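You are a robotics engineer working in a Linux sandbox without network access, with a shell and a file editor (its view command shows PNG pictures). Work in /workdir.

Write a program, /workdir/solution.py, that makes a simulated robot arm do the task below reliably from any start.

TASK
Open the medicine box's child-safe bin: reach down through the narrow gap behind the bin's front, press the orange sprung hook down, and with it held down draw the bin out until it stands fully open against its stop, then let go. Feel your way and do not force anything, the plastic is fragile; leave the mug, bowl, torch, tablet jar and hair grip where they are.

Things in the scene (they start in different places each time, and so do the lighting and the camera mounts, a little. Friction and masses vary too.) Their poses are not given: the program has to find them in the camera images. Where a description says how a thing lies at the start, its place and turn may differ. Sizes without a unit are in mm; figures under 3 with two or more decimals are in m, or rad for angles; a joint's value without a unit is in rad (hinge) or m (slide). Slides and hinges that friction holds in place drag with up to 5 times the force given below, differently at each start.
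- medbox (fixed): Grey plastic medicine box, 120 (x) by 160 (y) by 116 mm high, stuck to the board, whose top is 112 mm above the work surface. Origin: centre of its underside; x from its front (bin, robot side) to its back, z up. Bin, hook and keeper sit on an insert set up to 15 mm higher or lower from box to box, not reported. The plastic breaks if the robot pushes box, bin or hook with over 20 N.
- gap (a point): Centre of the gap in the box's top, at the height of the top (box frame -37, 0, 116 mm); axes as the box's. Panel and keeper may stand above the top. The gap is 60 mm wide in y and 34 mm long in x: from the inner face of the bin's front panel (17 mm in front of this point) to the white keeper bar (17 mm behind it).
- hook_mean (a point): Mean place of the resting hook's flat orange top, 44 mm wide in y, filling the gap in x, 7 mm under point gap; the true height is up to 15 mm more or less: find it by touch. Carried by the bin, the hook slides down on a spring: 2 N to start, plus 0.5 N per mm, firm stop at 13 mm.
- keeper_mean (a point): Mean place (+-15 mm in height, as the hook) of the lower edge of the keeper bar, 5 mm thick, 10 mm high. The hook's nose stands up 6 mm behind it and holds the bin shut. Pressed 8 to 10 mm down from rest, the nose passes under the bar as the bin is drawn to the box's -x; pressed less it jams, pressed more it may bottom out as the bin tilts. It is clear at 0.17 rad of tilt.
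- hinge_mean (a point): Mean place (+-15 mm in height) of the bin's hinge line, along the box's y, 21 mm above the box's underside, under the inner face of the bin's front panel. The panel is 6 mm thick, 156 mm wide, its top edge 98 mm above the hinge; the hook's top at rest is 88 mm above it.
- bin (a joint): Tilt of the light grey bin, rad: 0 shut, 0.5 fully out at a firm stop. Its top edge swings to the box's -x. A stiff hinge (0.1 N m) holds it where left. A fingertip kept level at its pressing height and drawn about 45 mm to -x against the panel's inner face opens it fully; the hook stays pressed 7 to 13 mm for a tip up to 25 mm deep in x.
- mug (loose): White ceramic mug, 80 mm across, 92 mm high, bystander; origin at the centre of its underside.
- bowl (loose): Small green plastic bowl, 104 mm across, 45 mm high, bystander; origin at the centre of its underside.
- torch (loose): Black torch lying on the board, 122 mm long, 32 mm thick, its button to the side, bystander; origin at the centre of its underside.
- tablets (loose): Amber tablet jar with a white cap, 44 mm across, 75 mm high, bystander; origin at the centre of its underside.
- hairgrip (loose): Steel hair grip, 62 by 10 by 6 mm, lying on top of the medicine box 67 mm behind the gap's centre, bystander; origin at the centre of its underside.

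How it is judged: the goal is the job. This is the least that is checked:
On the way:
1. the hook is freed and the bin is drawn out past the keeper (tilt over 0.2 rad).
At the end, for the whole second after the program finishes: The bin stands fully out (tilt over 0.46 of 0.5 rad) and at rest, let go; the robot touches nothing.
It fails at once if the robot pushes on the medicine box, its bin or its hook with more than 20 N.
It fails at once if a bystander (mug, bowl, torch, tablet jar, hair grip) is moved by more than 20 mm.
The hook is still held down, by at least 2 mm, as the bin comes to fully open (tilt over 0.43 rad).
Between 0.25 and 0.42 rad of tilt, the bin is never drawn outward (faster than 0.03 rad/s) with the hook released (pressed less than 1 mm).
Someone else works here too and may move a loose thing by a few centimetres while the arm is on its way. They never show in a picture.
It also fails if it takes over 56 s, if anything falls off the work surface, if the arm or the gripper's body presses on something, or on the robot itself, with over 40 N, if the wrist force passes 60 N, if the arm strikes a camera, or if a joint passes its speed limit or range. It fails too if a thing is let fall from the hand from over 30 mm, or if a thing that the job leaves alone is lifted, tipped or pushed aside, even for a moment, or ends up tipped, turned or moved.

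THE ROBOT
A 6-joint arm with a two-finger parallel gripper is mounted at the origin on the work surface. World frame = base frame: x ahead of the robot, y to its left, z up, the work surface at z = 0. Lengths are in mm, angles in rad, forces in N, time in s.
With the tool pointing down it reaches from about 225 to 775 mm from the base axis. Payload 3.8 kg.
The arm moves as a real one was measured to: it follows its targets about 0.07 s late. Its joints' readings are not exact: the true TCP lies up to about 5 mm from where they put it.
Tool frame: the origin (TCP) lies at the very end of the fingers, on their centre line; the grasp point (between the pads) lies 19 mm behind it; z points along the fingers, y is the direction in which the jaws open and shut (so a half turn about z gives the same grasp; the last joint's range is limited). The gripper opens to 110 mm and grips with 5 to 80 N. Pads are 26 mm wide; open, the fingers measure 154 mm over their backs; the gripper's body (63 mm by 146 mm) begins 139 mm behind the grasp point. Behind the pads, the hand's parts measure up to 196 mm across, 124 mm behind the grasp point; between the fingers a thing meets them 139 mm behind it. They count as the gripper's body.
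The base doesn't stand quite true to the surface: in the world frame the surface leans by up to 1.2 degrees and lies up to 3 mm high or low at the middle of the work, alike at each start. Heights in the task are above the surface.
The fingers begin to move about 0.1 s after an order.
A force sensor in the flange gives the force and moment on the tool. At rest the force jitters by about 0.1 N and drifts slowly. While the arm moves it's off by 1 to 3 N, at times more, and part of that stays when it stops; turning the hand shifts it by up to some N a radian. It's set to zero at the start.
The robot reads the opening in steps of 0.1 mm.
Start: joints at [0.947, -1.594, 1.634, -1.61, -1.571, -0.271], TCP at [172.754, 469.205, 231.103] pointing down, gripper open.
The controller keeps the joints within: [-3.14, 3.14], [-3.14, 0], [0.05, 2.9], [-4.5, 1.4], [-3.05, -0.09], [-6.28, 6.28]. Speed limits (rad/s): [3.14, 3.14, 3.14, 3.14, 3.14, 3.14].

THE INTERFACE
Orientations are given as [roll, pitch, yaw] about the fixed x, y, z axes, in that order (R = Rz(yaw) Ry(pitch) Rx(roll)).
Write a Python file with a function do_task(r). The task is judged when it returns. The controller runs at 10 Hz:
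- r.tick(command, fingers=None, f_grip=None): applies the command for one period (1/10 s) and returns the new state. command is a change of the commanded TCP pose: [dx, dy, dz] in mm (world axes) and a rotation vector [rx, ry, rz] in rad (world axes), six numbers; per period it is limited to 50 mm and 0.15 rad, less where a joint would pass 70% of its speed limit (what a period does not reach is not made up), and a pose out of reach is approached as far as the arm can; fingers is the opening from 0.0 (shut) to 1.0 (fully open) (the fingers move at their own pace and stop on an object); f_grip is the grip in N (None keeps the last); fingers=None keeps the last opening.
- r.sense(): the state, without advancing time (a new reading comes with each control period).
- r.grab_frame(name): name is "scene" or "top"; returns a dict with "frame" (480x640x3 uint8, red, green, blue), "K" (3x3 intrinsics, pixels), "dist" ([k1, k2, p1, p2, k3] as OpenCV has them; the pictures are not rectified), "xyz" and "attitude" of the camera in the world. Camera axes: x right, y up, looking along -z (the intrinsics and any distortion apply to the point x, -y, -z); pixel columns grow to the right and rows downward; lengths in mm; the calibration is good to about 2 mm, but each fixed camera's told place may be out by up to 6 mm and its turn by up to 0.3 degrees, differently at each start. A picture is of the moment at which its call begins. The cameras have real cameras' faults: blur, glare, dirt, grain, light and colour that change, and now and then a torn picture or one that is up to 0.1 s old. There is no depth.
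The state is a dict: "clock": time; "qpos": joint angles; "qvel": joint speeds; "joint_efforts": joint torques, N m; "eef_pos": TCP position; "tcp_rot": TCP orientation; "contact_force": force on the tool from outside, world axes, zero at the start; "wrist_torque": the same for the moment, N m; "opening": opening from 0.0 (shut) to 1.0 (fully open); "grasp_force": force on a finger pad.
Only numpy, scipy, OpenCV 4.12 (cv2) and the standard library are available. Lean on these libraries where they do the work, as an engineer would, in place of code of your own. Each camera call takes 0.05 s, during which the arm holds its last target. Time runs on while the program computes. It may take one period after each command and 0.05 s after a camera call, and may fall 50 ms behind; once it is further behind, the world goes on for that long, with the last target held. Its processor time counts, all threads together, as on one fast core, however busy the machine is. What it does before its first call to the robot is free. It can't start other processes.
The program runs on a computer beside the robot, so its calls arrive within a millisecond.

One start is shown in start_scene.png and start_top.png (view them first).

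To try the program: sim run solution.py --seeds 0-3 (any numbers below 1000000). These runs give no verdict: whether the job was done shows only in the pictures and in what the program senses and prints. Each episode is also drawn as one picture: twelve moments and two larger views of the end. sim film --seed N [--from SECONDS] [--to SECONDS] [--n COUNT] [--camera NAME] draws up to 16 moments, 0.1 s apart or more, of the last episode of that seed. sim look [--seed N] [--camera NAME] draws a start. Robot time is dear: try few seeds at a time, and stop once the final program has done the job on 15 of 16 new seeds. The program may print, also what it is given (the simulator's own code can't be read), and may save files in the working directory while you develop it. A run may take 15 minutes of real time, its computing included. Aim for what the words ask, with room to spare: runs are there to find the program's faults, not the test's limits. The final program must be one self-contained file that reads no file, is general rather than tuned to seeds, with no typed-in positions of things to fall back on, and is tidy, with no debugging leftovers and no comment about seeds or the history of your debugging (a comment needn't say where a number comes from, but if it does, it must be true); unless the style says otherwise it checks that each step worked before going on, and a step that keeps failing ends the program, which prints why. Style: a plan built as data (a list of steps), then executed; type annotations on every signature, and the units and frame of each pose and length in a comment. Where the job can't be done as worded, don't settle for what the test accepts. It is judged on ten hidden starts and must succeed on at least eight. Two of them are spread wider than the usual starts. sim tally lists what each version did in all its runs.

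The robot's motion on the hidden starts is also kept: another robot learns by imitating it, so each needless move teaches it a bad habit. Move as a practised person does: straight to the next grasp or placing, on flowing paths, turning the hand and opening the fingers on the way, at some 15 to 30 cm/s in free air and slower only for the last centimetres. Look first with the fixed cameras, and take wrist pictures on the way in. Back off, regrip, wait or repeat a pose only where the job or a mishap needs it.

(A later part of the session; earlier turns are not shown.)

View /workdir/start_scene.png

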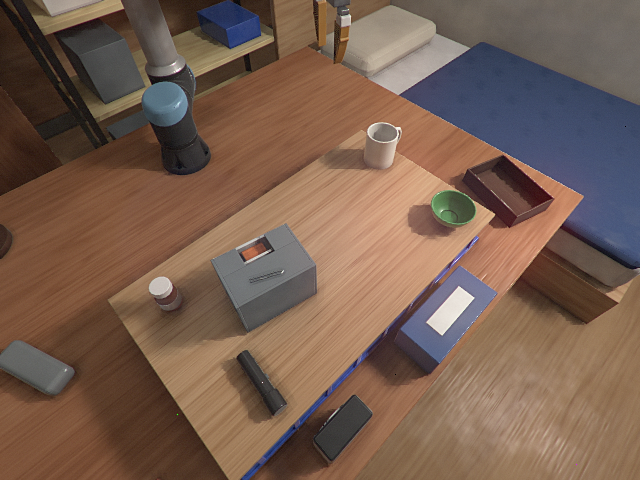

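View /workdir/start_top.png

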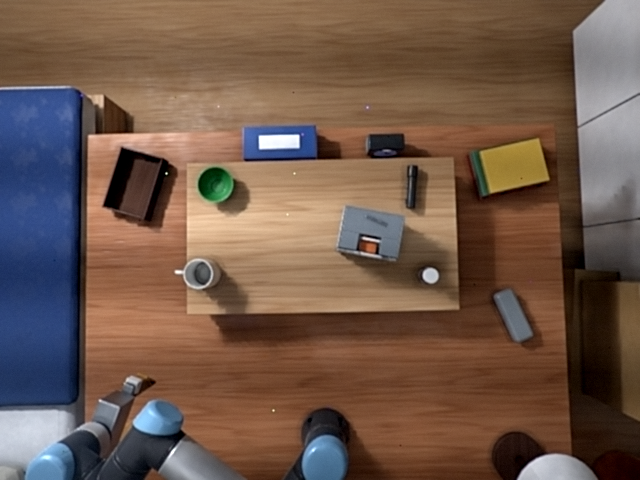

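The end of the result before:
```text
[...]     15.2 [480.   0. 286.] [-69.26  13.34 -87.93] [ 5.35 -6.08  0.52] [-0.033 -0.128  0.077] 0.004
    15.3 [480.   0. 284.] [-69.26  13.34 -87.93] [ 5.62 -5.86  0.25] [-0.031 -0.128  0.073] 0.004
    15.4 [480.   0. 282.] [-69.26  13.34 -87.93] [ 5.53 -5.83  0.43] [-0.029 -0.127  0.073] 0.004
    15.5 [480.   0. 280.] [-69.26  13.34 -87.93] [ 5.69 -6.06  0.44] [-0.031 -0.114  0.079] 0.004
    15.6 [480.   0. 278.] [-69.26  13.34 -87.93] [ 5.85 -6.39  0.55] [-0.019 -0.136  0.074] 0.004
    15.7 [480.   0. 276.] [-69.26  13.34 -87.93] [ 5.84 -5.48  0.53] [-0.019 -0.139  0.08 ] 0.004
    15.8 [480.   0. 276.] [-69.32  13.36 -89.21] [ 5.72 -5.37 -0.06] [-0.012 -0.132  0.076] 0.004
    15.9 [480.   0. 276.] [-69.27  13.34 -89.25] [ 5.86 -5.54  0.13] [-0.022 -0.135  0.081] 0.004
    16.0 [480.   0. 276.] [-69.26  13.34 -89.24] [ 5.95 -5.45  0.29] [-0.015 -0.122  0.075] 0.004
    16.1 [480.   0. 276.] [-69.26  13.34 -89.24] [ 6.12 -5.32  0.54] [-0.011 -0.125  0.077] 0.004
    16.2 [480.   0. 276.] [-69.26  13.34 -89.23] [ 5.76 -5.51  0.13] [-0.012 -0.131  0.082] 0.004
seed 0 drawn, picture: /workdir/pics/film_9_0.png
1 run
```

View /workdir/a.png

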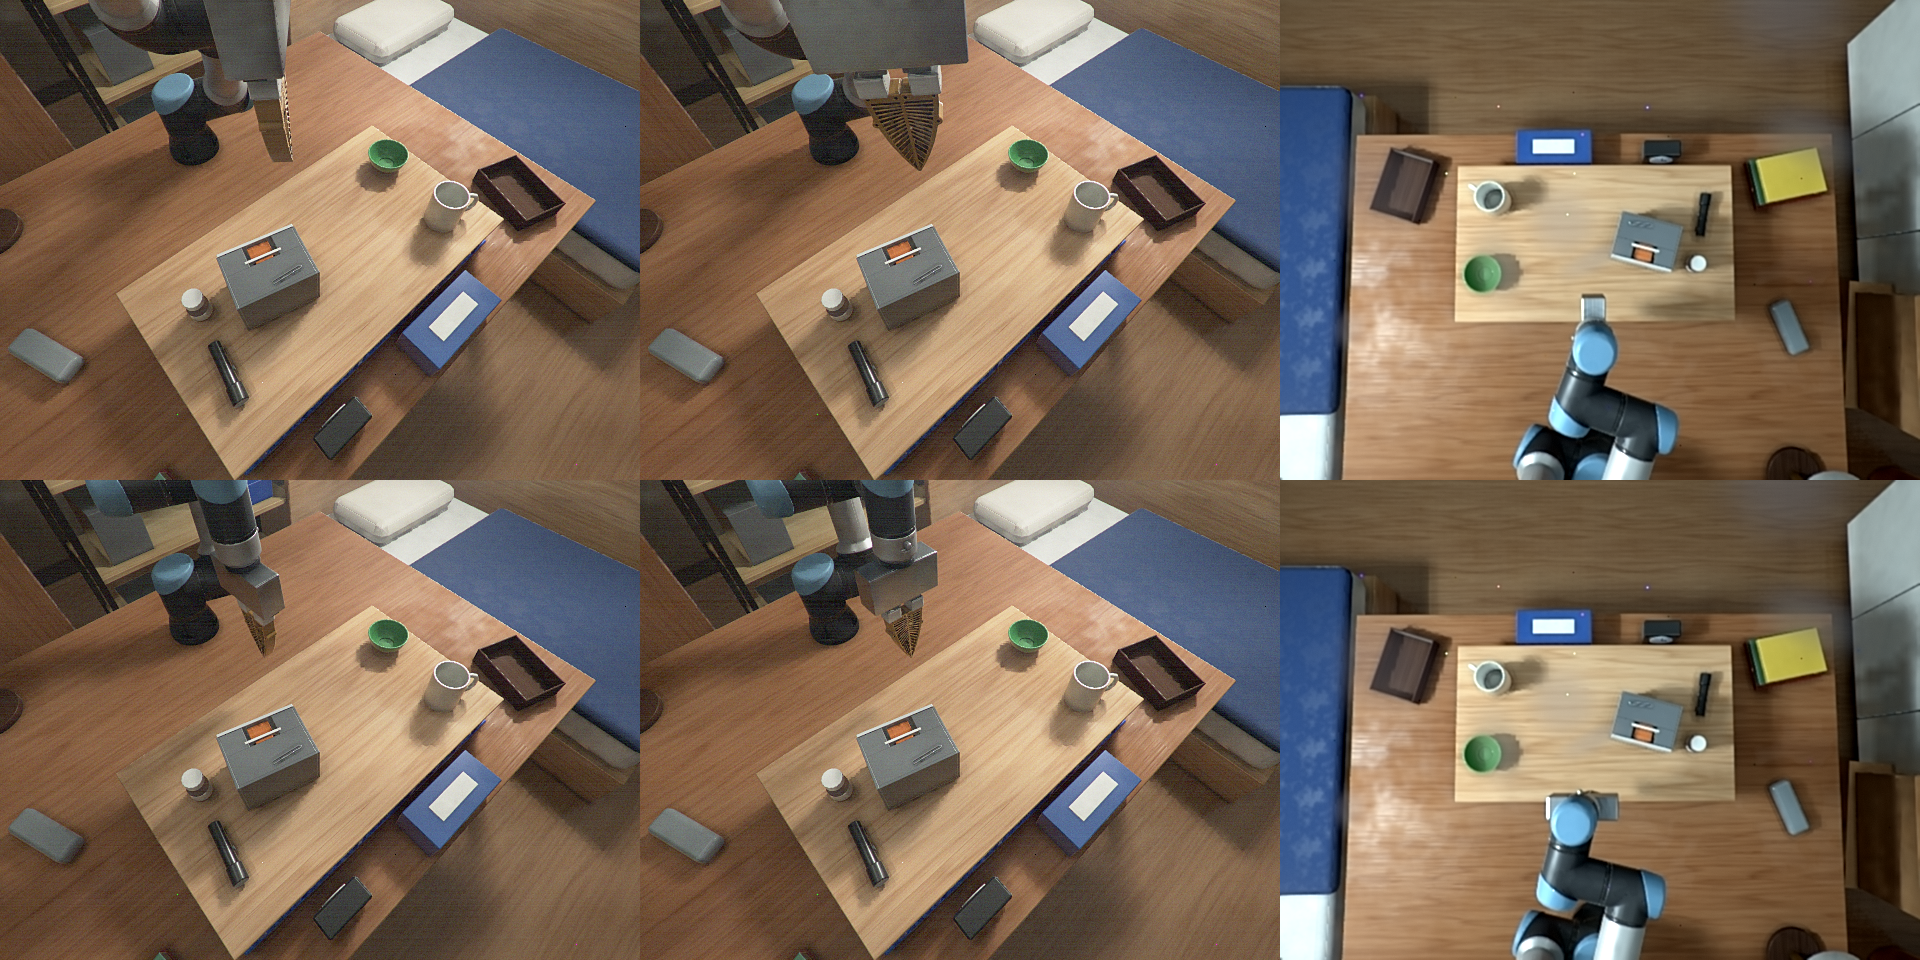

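```bash
cd /workdir; cat > fz.py <<'E'
import pickle,cv2,numpy as np
from scipy.spatial.transform import Rotation as Ro
l,S=pickle.load(open('data/fing.pkl','rb'))
f=lambda s,n:np.mean([x['frame'] for x in s[0][n]],0).astype(np.uint8)[:,:,::-1]
def proj(c,P):
    R=Ro.from_euler('xyz',c['attitude']).as_matrix()@np.diag([1,-1,-1])
    Q=(np.atleast_2d(P)-c['xyz'])@R
    return cv2.projectPoints(Q,np.zeros(3),np.zeros(3),np.array(c['K']),np.array(c['dist']))[0][:,0]
o=[]
for k in (1,2):
    s=S[k][1];c=S[k][0]['scene'][0];R=Ro.from_euler('xyz',s['tcp_rot']).as_matrix()
    u=proj(c,s['eef_pos'])[0]; x0,y0=int(u[0])-60,int(u[1])-100
    im=cv2.resize(f(S[k],'scene')[y0:y0+120,x0:x0+120],None,fx=8,fy=8,interpolation=cv2.INTER_CUBIC)
    for z in range(0,101,20):
        for t in range(-40,41,10):
            p=[t,0,-z] if k==1 else [13*np.sign((R.T@(c['xyz']-s['eef_pos']))[0]),t,-z]
            v=(proj(c,s['eef_pos']+R@p)[0]-[x0,y0]+.5)*8
            cv2.circle(im,tuple(v.astype(int)),3,(255,255,0) if t else (0,0,255),-1)
    o.append(im); print(s['eef_pos'],s['tcp_rot'])
cv2.imwrite('a.png',np.hstack(o))
E
python3 fz.py
```

View /workdir/a.png

View /workdir/pics/film_9_0.png

```text
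[621.11268619 -78.45610627 484.7475915 ] [-3.08199614  0.03636453 -2.28181685]
[610.74382538 -76.66354    470.76081109] [-3.0707729   0.02992562 -0.71146396]
```

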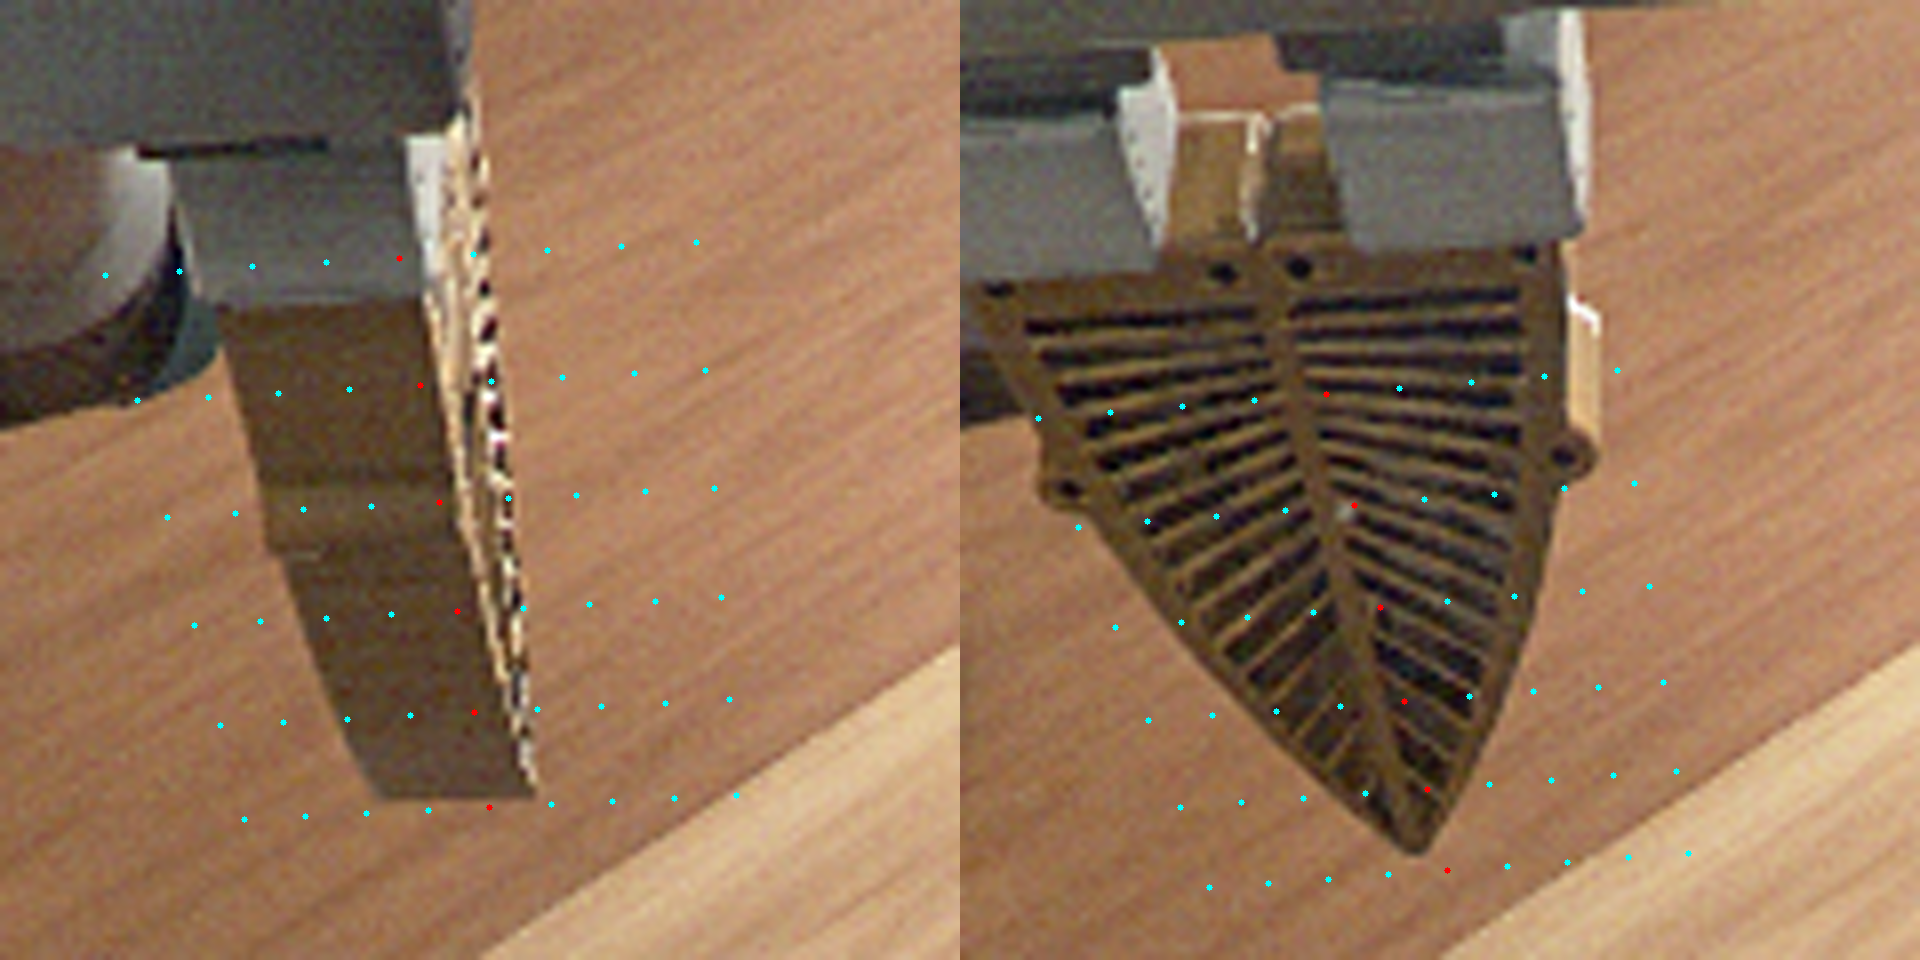

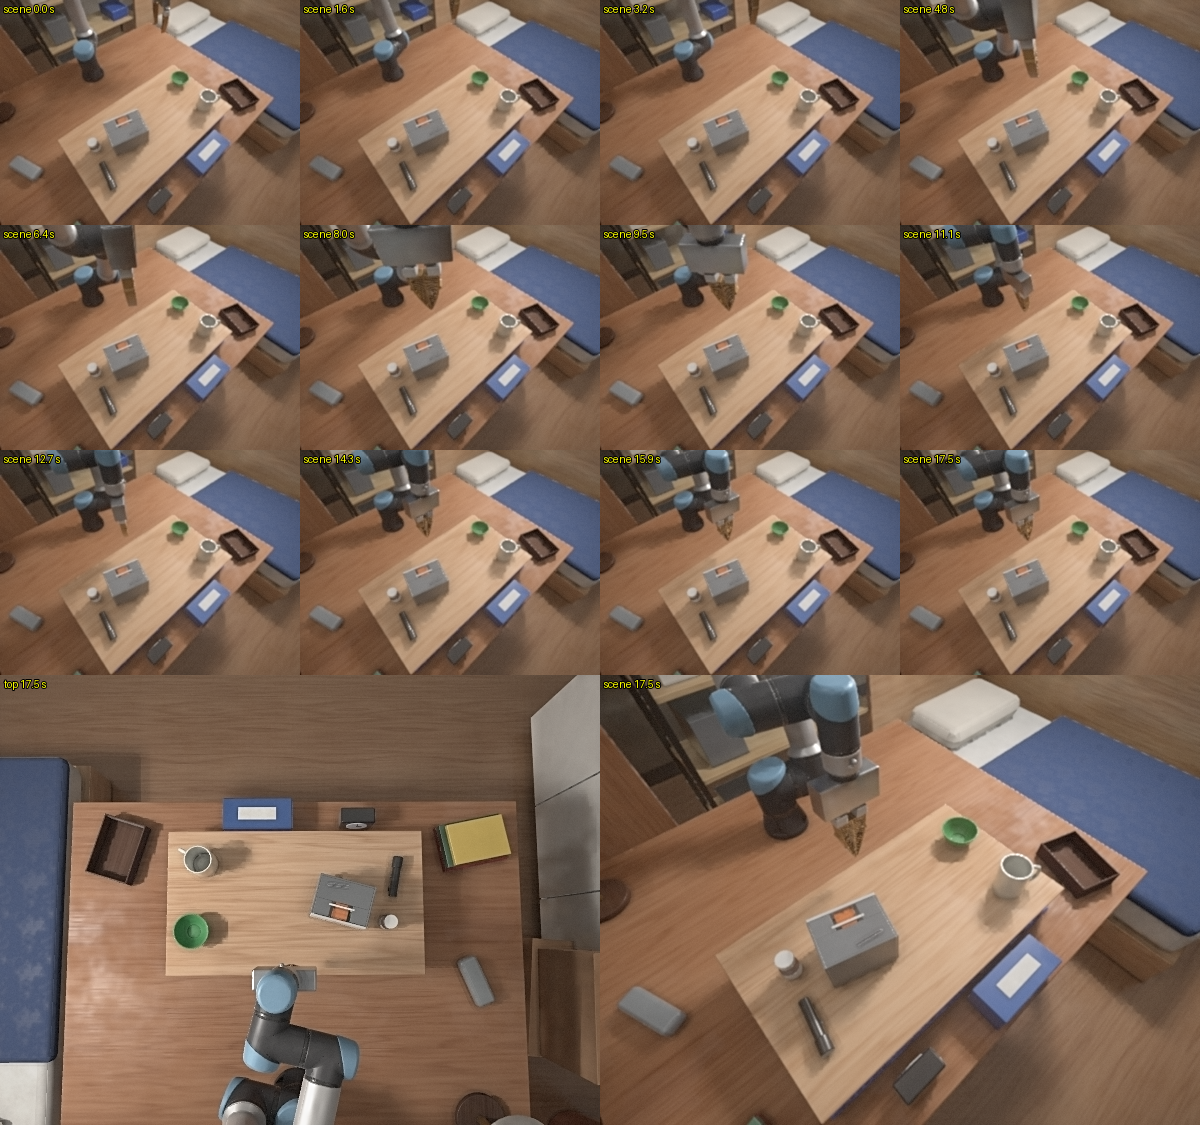

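```bash
cd /workdir; cat > vis.py <<'E'
from __future__ import annotations
import cv2, numpy as np
from scipy.optimize import minimize
from scipy.spatial.transform import Rotation
BOARD_Z=112.;BOX_H=116.
G=dict(kw=36.,kt=121.,hole=-5.,n0=-14.,n1=-9.,front=-54.,hk=-53.)
class View:
    def __init__(s,shots):
        c=shots[0]; s.K=np.array(c['K'],float); s.dist=np.array(c['dist'],float); s.xyz=np.array(c['xyz'],float)
        s.R=Rotation.from_euler('xyz',c['attitude']).as_matrix()@np.diag([1.,-1,-1])
        a,b,d=[x['frame'] for x in shots]
        s.rgb=cv2.max(cv2.min(a,b),cv2.min(cv2.max(a,b),d))
    def project(s,P):
        return cv2.projectPoints((P.reshape(-1,3)-s.xyz)@s.R,np.zeros(3),np.zeros(3),s.K,s.dist)[0].reshape(*P.shape[:-1],2)
def feats(rgb):
    l=np.log(rgb.astype(np.float32)+12)
    return np.dstack([l.mean(2),1.5*(l[...,0]-l[...,2]),1.5*(l[...,0]-l[...,1])])
CELL=4.
def template(yaw):
    n=29; t=np.arange(-n*2,n*2+1)*CELL/2
    X,Y=np.meshgrid(t,t,indexing='ij'); c,s=np.cos(yaw),np.sin(yaw)
    x,y=c*X+s*Y,-s*X+c*Y
    R=lambda x0,x1,w:(x>=x0)&(x<=x1)&(abs(y)<=w)
    warm=1.-R(-60,60,80)+2.*R(-54,-20,22); wm=R(-72,72,92)
    lum=1.*(R(-60,-54,78)|R(-20,-15,36))-1.*(R(-54,-20,30)&~R(-54,-20,22)); lm=R(-60,55,75)
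    out=[]
    for a,m in((warm,wm),(lum,lm)):
        a=(a-a[m].mean())*m
        a=cv2.GaussianBlur(a.astype(np.float32),(0,0),1.2)[::2,::2]; out.append(a/np.linalg.norm(a))
    return out
YAWS=np.radians(np.arange(-90,91,5)); T=[template(y) for y in YAWS]
def coarse(v):
    xs=np.arange(150,900,CELL); ys=np.arange(-520,520,CELL)
    X,Y=np.meshgrid(xs[::8],ys[::8],indexing='ij')
    X,Y=np.meshgrid(xs,ys,indexing='ij')
    uv=v.project(np.dstack([X,Y,np.full_like(X,BOARD_Z+BOX_H)])).astype(np.float32)
    f=cv2.remap(cv2.GaussianBlur(feats(v.rgb),(0,0),.7),uv,None,cv2.INTER_LINEAR,borderMode=cv2.BORDER_REPLICATE)
    w=np.ascontiguousarray(f[...,1]+f[...,2]); l=np.ascontiguousarray(f[...,0])
    S=np.array([cv2.matchTemplate(w,a,cv2.TM_CCOEFF_NORMED).clip(0)*cv2.matchTemplate(l,b,cv2.TM_CCOEFF_NORMED).clip(0) for a,b in T])
    k,i,j=np.unravel_index(S.argmax(),S.shape)
    M=S.max(0).copy(); M[max(i-15,0):i+15,max(j-15,0):j+15]=0
    return np.array([xs[i+29],ys[j+29],YAWS[k]]),S.max(),M.max()
def cuboid(x0,x1,w,z0,z1):
    return [[(x0,-w,z1),(x1,-w,z1),(x1,w,z1),(x0,w,z1)],
            [(x1,-w,z0),(x1,w,z0),(x1,w,z1),(x1,-w,z1)],
            [(x0,w,z0),(x0,-w,z0),(x0,-w,z1),(x0,w,z1)],
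            [(x1,w,z0),(x0,w,z0),(x0,w,z1),(x1,w,z1)],
            [(x0,-w,z0),(x1,-w,z0),(x1,-w,z1),(x0,-w,z1)]]
def faces(h,G):
    A=lambda *a:np.array(cuboid(*a),float)
    return dict(panel=A(-60,-54,78,15+h,119+h),body=A(G['front'],60,80,0,116),hole=A(G['front'],G['hole'],30,116,116)[:1],
      hook=A(G['hk'],G['n1'],22,105+h,109+h),nose=A(G['n0'],G['n1'],22,109+h,115+h),keeper=A(-20,-15,G['kw'],G['kt']-10+h,G['kt']+h))
SS=3
class Fit:
    def __init__(s,v,p):
        s.v=v
        uv=v.project(s.world(faces(0,G)['body'],p)).reshape(-1,2)
        s.o=np.maximum(uv.min(0)-14,0).astype(int); e=(uv.max(0)+14).astype(int)
        s.crop=v.rgb[s.o[1]:e[1],s.o[0]:e[0]]
        s.f=cv2.resize(feats(s.crop),None,fx=SS,fy=SS,interpolation=cv2.INTER_LINEAR)
        s.cum=np.pad(np.cumsum(s.f.reshape(-1,3).astype(float),0),((1,0),(0,0)))
    def world(s,F,p):
        c,n=np.cos(p[2]),np.sin(p[2])
        return F@np.array([[c,n,0],[-n,c,0],[0,0,1]])+[p[0],p[1],BOARD_Z]
    def labels(s,p,G=G):
        F=faces(p[3],G); names=[k for k in F for _ in F[k]]
        W=s.world(np.concatenate(list(F.values())),p)
        uv=np.round((((s.v.project(W)-s.o)+.5)*SS-.5)*16).astype(np.int32)
        d1,d2=uv[:,2]-uv[:,0],uv[:,3]-uv[:,1]
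        vis=d1[:,0]*d2[:,1]-d1[:,1]*d2[:,0]<0
        L=np.zeros(s.f.shape[:2],np.uint8)
        for i in np.flatnonzero(vis):
            cv2.fillConvexPoly(L,uv[i],int(i+1),cv2.LINE_8,4)
        # the lid hides whatever lies below it
        if p[3]<7:
            lid=s.world(np.array([cuboid(G['hole'],60,80,116,116)[0],[(G['front'],-80,116),(60,-80,116),(60,-30,116),(G['front'],-30,116)],[(G['front'],30,116),(60,30,116),(60,80,116),(G['front'],80,116)]],float),p)
            for q in np.round((((s.v.project(lid)-s.o)+.5)*SS-.5)*16).astype(np.int32): cv2.fillConvexPoly(L,q,6,cv2.LINE_8,4)
            for i in np.flatnonzero(vis):
                if names[i]=='keeper' and W[i,2,2]>228: cv2.fillConvexPoly(L,uv[i],int(i+1),cv2.LINE_8,4)
        return L
    def cost(s,p,G=G):
        L=s.labels(p,G).ravel()
        e=np.r_[0,np.flatnonzero(L[1:]!=L[:-1])+1,L.size]; l=L[e[:-1]]
        sm=np.diff(s.cum[e],axis=0); n=np.bincount(l,np.diff(e))+1e-6
        return -sum((np.bincount(l,sm[:,c])**2/n).sum() for c in range(3))
    def run(s,p,G=G):
        p=np.array(p,float)
        r=minimize(s.cost,p,args=(G,),method='Nelder-Mead',options=dict(initial_simplex=np.vstack([p,p+np.diag([4,4,.04,6])]),xatol=.15,fatol=1e9,maxfev=200))
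        return r.x,r.fun,r.nfev
    def show(s,p,G=G):
        L=s.labels(p,G); im=cv2.resize(s.crop[:,:,::-1],(L.shape[1]*2,L.shape[0]*2),interpolation=cv2.INTER_CUBIC)
        L=cv2.resize(L,None,fx=2,fy=2,interpolation=cv2.INTER_NEAREST)
        im[:-1,:-1][(L[1:,:-1]!=L[:-1,:-1])|(L[:-1,1:]!=L[:-1,:-1])]=(0,255,0)
        return cv2.resize(im,(480,480),interpolation=cv2.INTER_AREA)
if __name__=='__main__':
    import pickle,glob,time
    cv2.setNumThreads(1)
    ims={'scene':[],'top':[]}
    for f in sorted(glob.glob('data/c_*.pkl')):
        d=pickle.load(open(f,'rb'))
        for n in('top','scene'):
            t=time.time(); v=View(d[n]); p,s,s2=coarse(v); t1=time.time()
            F=Fit(v,p); q,c,k=F.run([*p,0]); print(f,n,p.round(2),round(s,2),round(s2,2),q.round(3),k,round(t1-t,2),round(time.time()-t1,2))
            ims[n].append(F.show(q))
    for n,im in ims.items(): cv2.imwrite(f'm_{n}.png',np.vstack([np.hstack(im[:4]),np.hstack(im[4:8])]))
E
python3 vis.py
```

View /workdir/m_scene.png

View /workdir/m_top.png

```text
data/c_501.064.pkl top [ 6.18e+02  2.00e+01 -6.10e-01] 0.3 0.06 [617.644  18.859  -0.646   2.178] 69 0.08 0.02
data/c_501.064.pkl scene [614.   24.   -0.7] 0.14 0.05 [618.302  22.104  -0.665   0.954] 78 0.07 0.03
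data/c_504.332.pkl top [6.14e+02 8.00e+00 1.70e-01] 0.22 0.05 [ 6.11375e+02  9.09300e+00  2.17000e-01 -2.88900e+00] 74 0.07 0.02
data/c_504.332.pkl scene [6.14e+02 0.00e+00 2.60e-01] 0.2 0.04 [ 6.18758e+02 -1.87500e+00  2.15000e-01  7.11900e+00] 64 0.07 0.02
data/c_505.402.pkl top [674. 112.   0.] 0.24 0.03 [ 6.77111e+02  1.07529e+02 -4.30000e-02  3.12300e+00] 82 0.07 0.02
data/c_505.402.pkl scene [674. 112.   0.] 0.18 0.05 [ 6.76543e+02  1.12133e+02 -3.00000e-02  1.03200e+00] 74 0.07 0.03
data/c_514.249.pkl top [ 6.86e+02 -5.60e+01 -3.50e-01] 0.18 0.05 [ 6.84812e+02 -5.65820e+01 -3.27000e-01  1.60900e+00] 76 0.06 0.02
data/c_514.249.pkl scene [ 6.78e+02 -5.20e+01 -3.50e-01] 0.23 0.04 [ 6.84209e+02 -5.65160e+01 -3.25000e-01  8.78100e+00] 94 0.07 0.03
data/c_515.783.pkl top [ 5.54e+02  8.40e+01 -1.70e-01] 0.3 0.05 [ 5.55794e+02  8.32230e+01 -2.02000e-01  5.09500e+00] 59 0.06 0.02
data/c_515.783.pkl scene [ 5.38e+02  9.20e+01 -1.70e-01] 0.13 0.04 [ 5.49747e+02  8.35560e+01 -1.97000e-01  1.26220e+01] 91 0.07 0.03
data/c_521.753.pkl top [ 5.98e+02 -1.28e+02 -2.60e-01] 0.32 0.05 [ 5.99254e+02 -1.29443e+02 -2.64000e-01  3.61800e+00] 48 0.07 0.02
data/c_521.753.pkl scene [ 5.86e+02 -1.32e+02 -2.60e-01] 0.21 0.05 [ 5.90296e+02 -1.31312e+02 -2.68000e-01 -2.83000e-01] 51 0.07 0.02
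data/c_528.816.pkl top [6.06e+02 1.60e+01 1.70e-01] 0.27 0.04 [6.06145e+02 1.55770e+01 1.48000e-01 2.81000e+00] 85 0.07 0.03
data/c_528.816.pkl scene [6.02e+02 2.00e+01 1.70e-01] 0.18 0.04 [6.06005e+02 1.90270e+01 1.54000e-01 2.86200e+00] 72 0.07 0.03
data/c_541.426.pkl top [ 5.7e+02 -5.2e+01  1.7e-01] 0.3 0.05 [ 5.68439e+02 -5.02020e+01  1.92000e-01  3.57400e+00] 56 0.07 0.02
data/c_541.426.pkl scene [ 5.66e+02 -4.80e+01  1.70e-01] 0.13 0.04 [ 5.72617e+02 -4.69680e+01  1.96000e-01  3.03800e+00] 79 0.07 0.03
```

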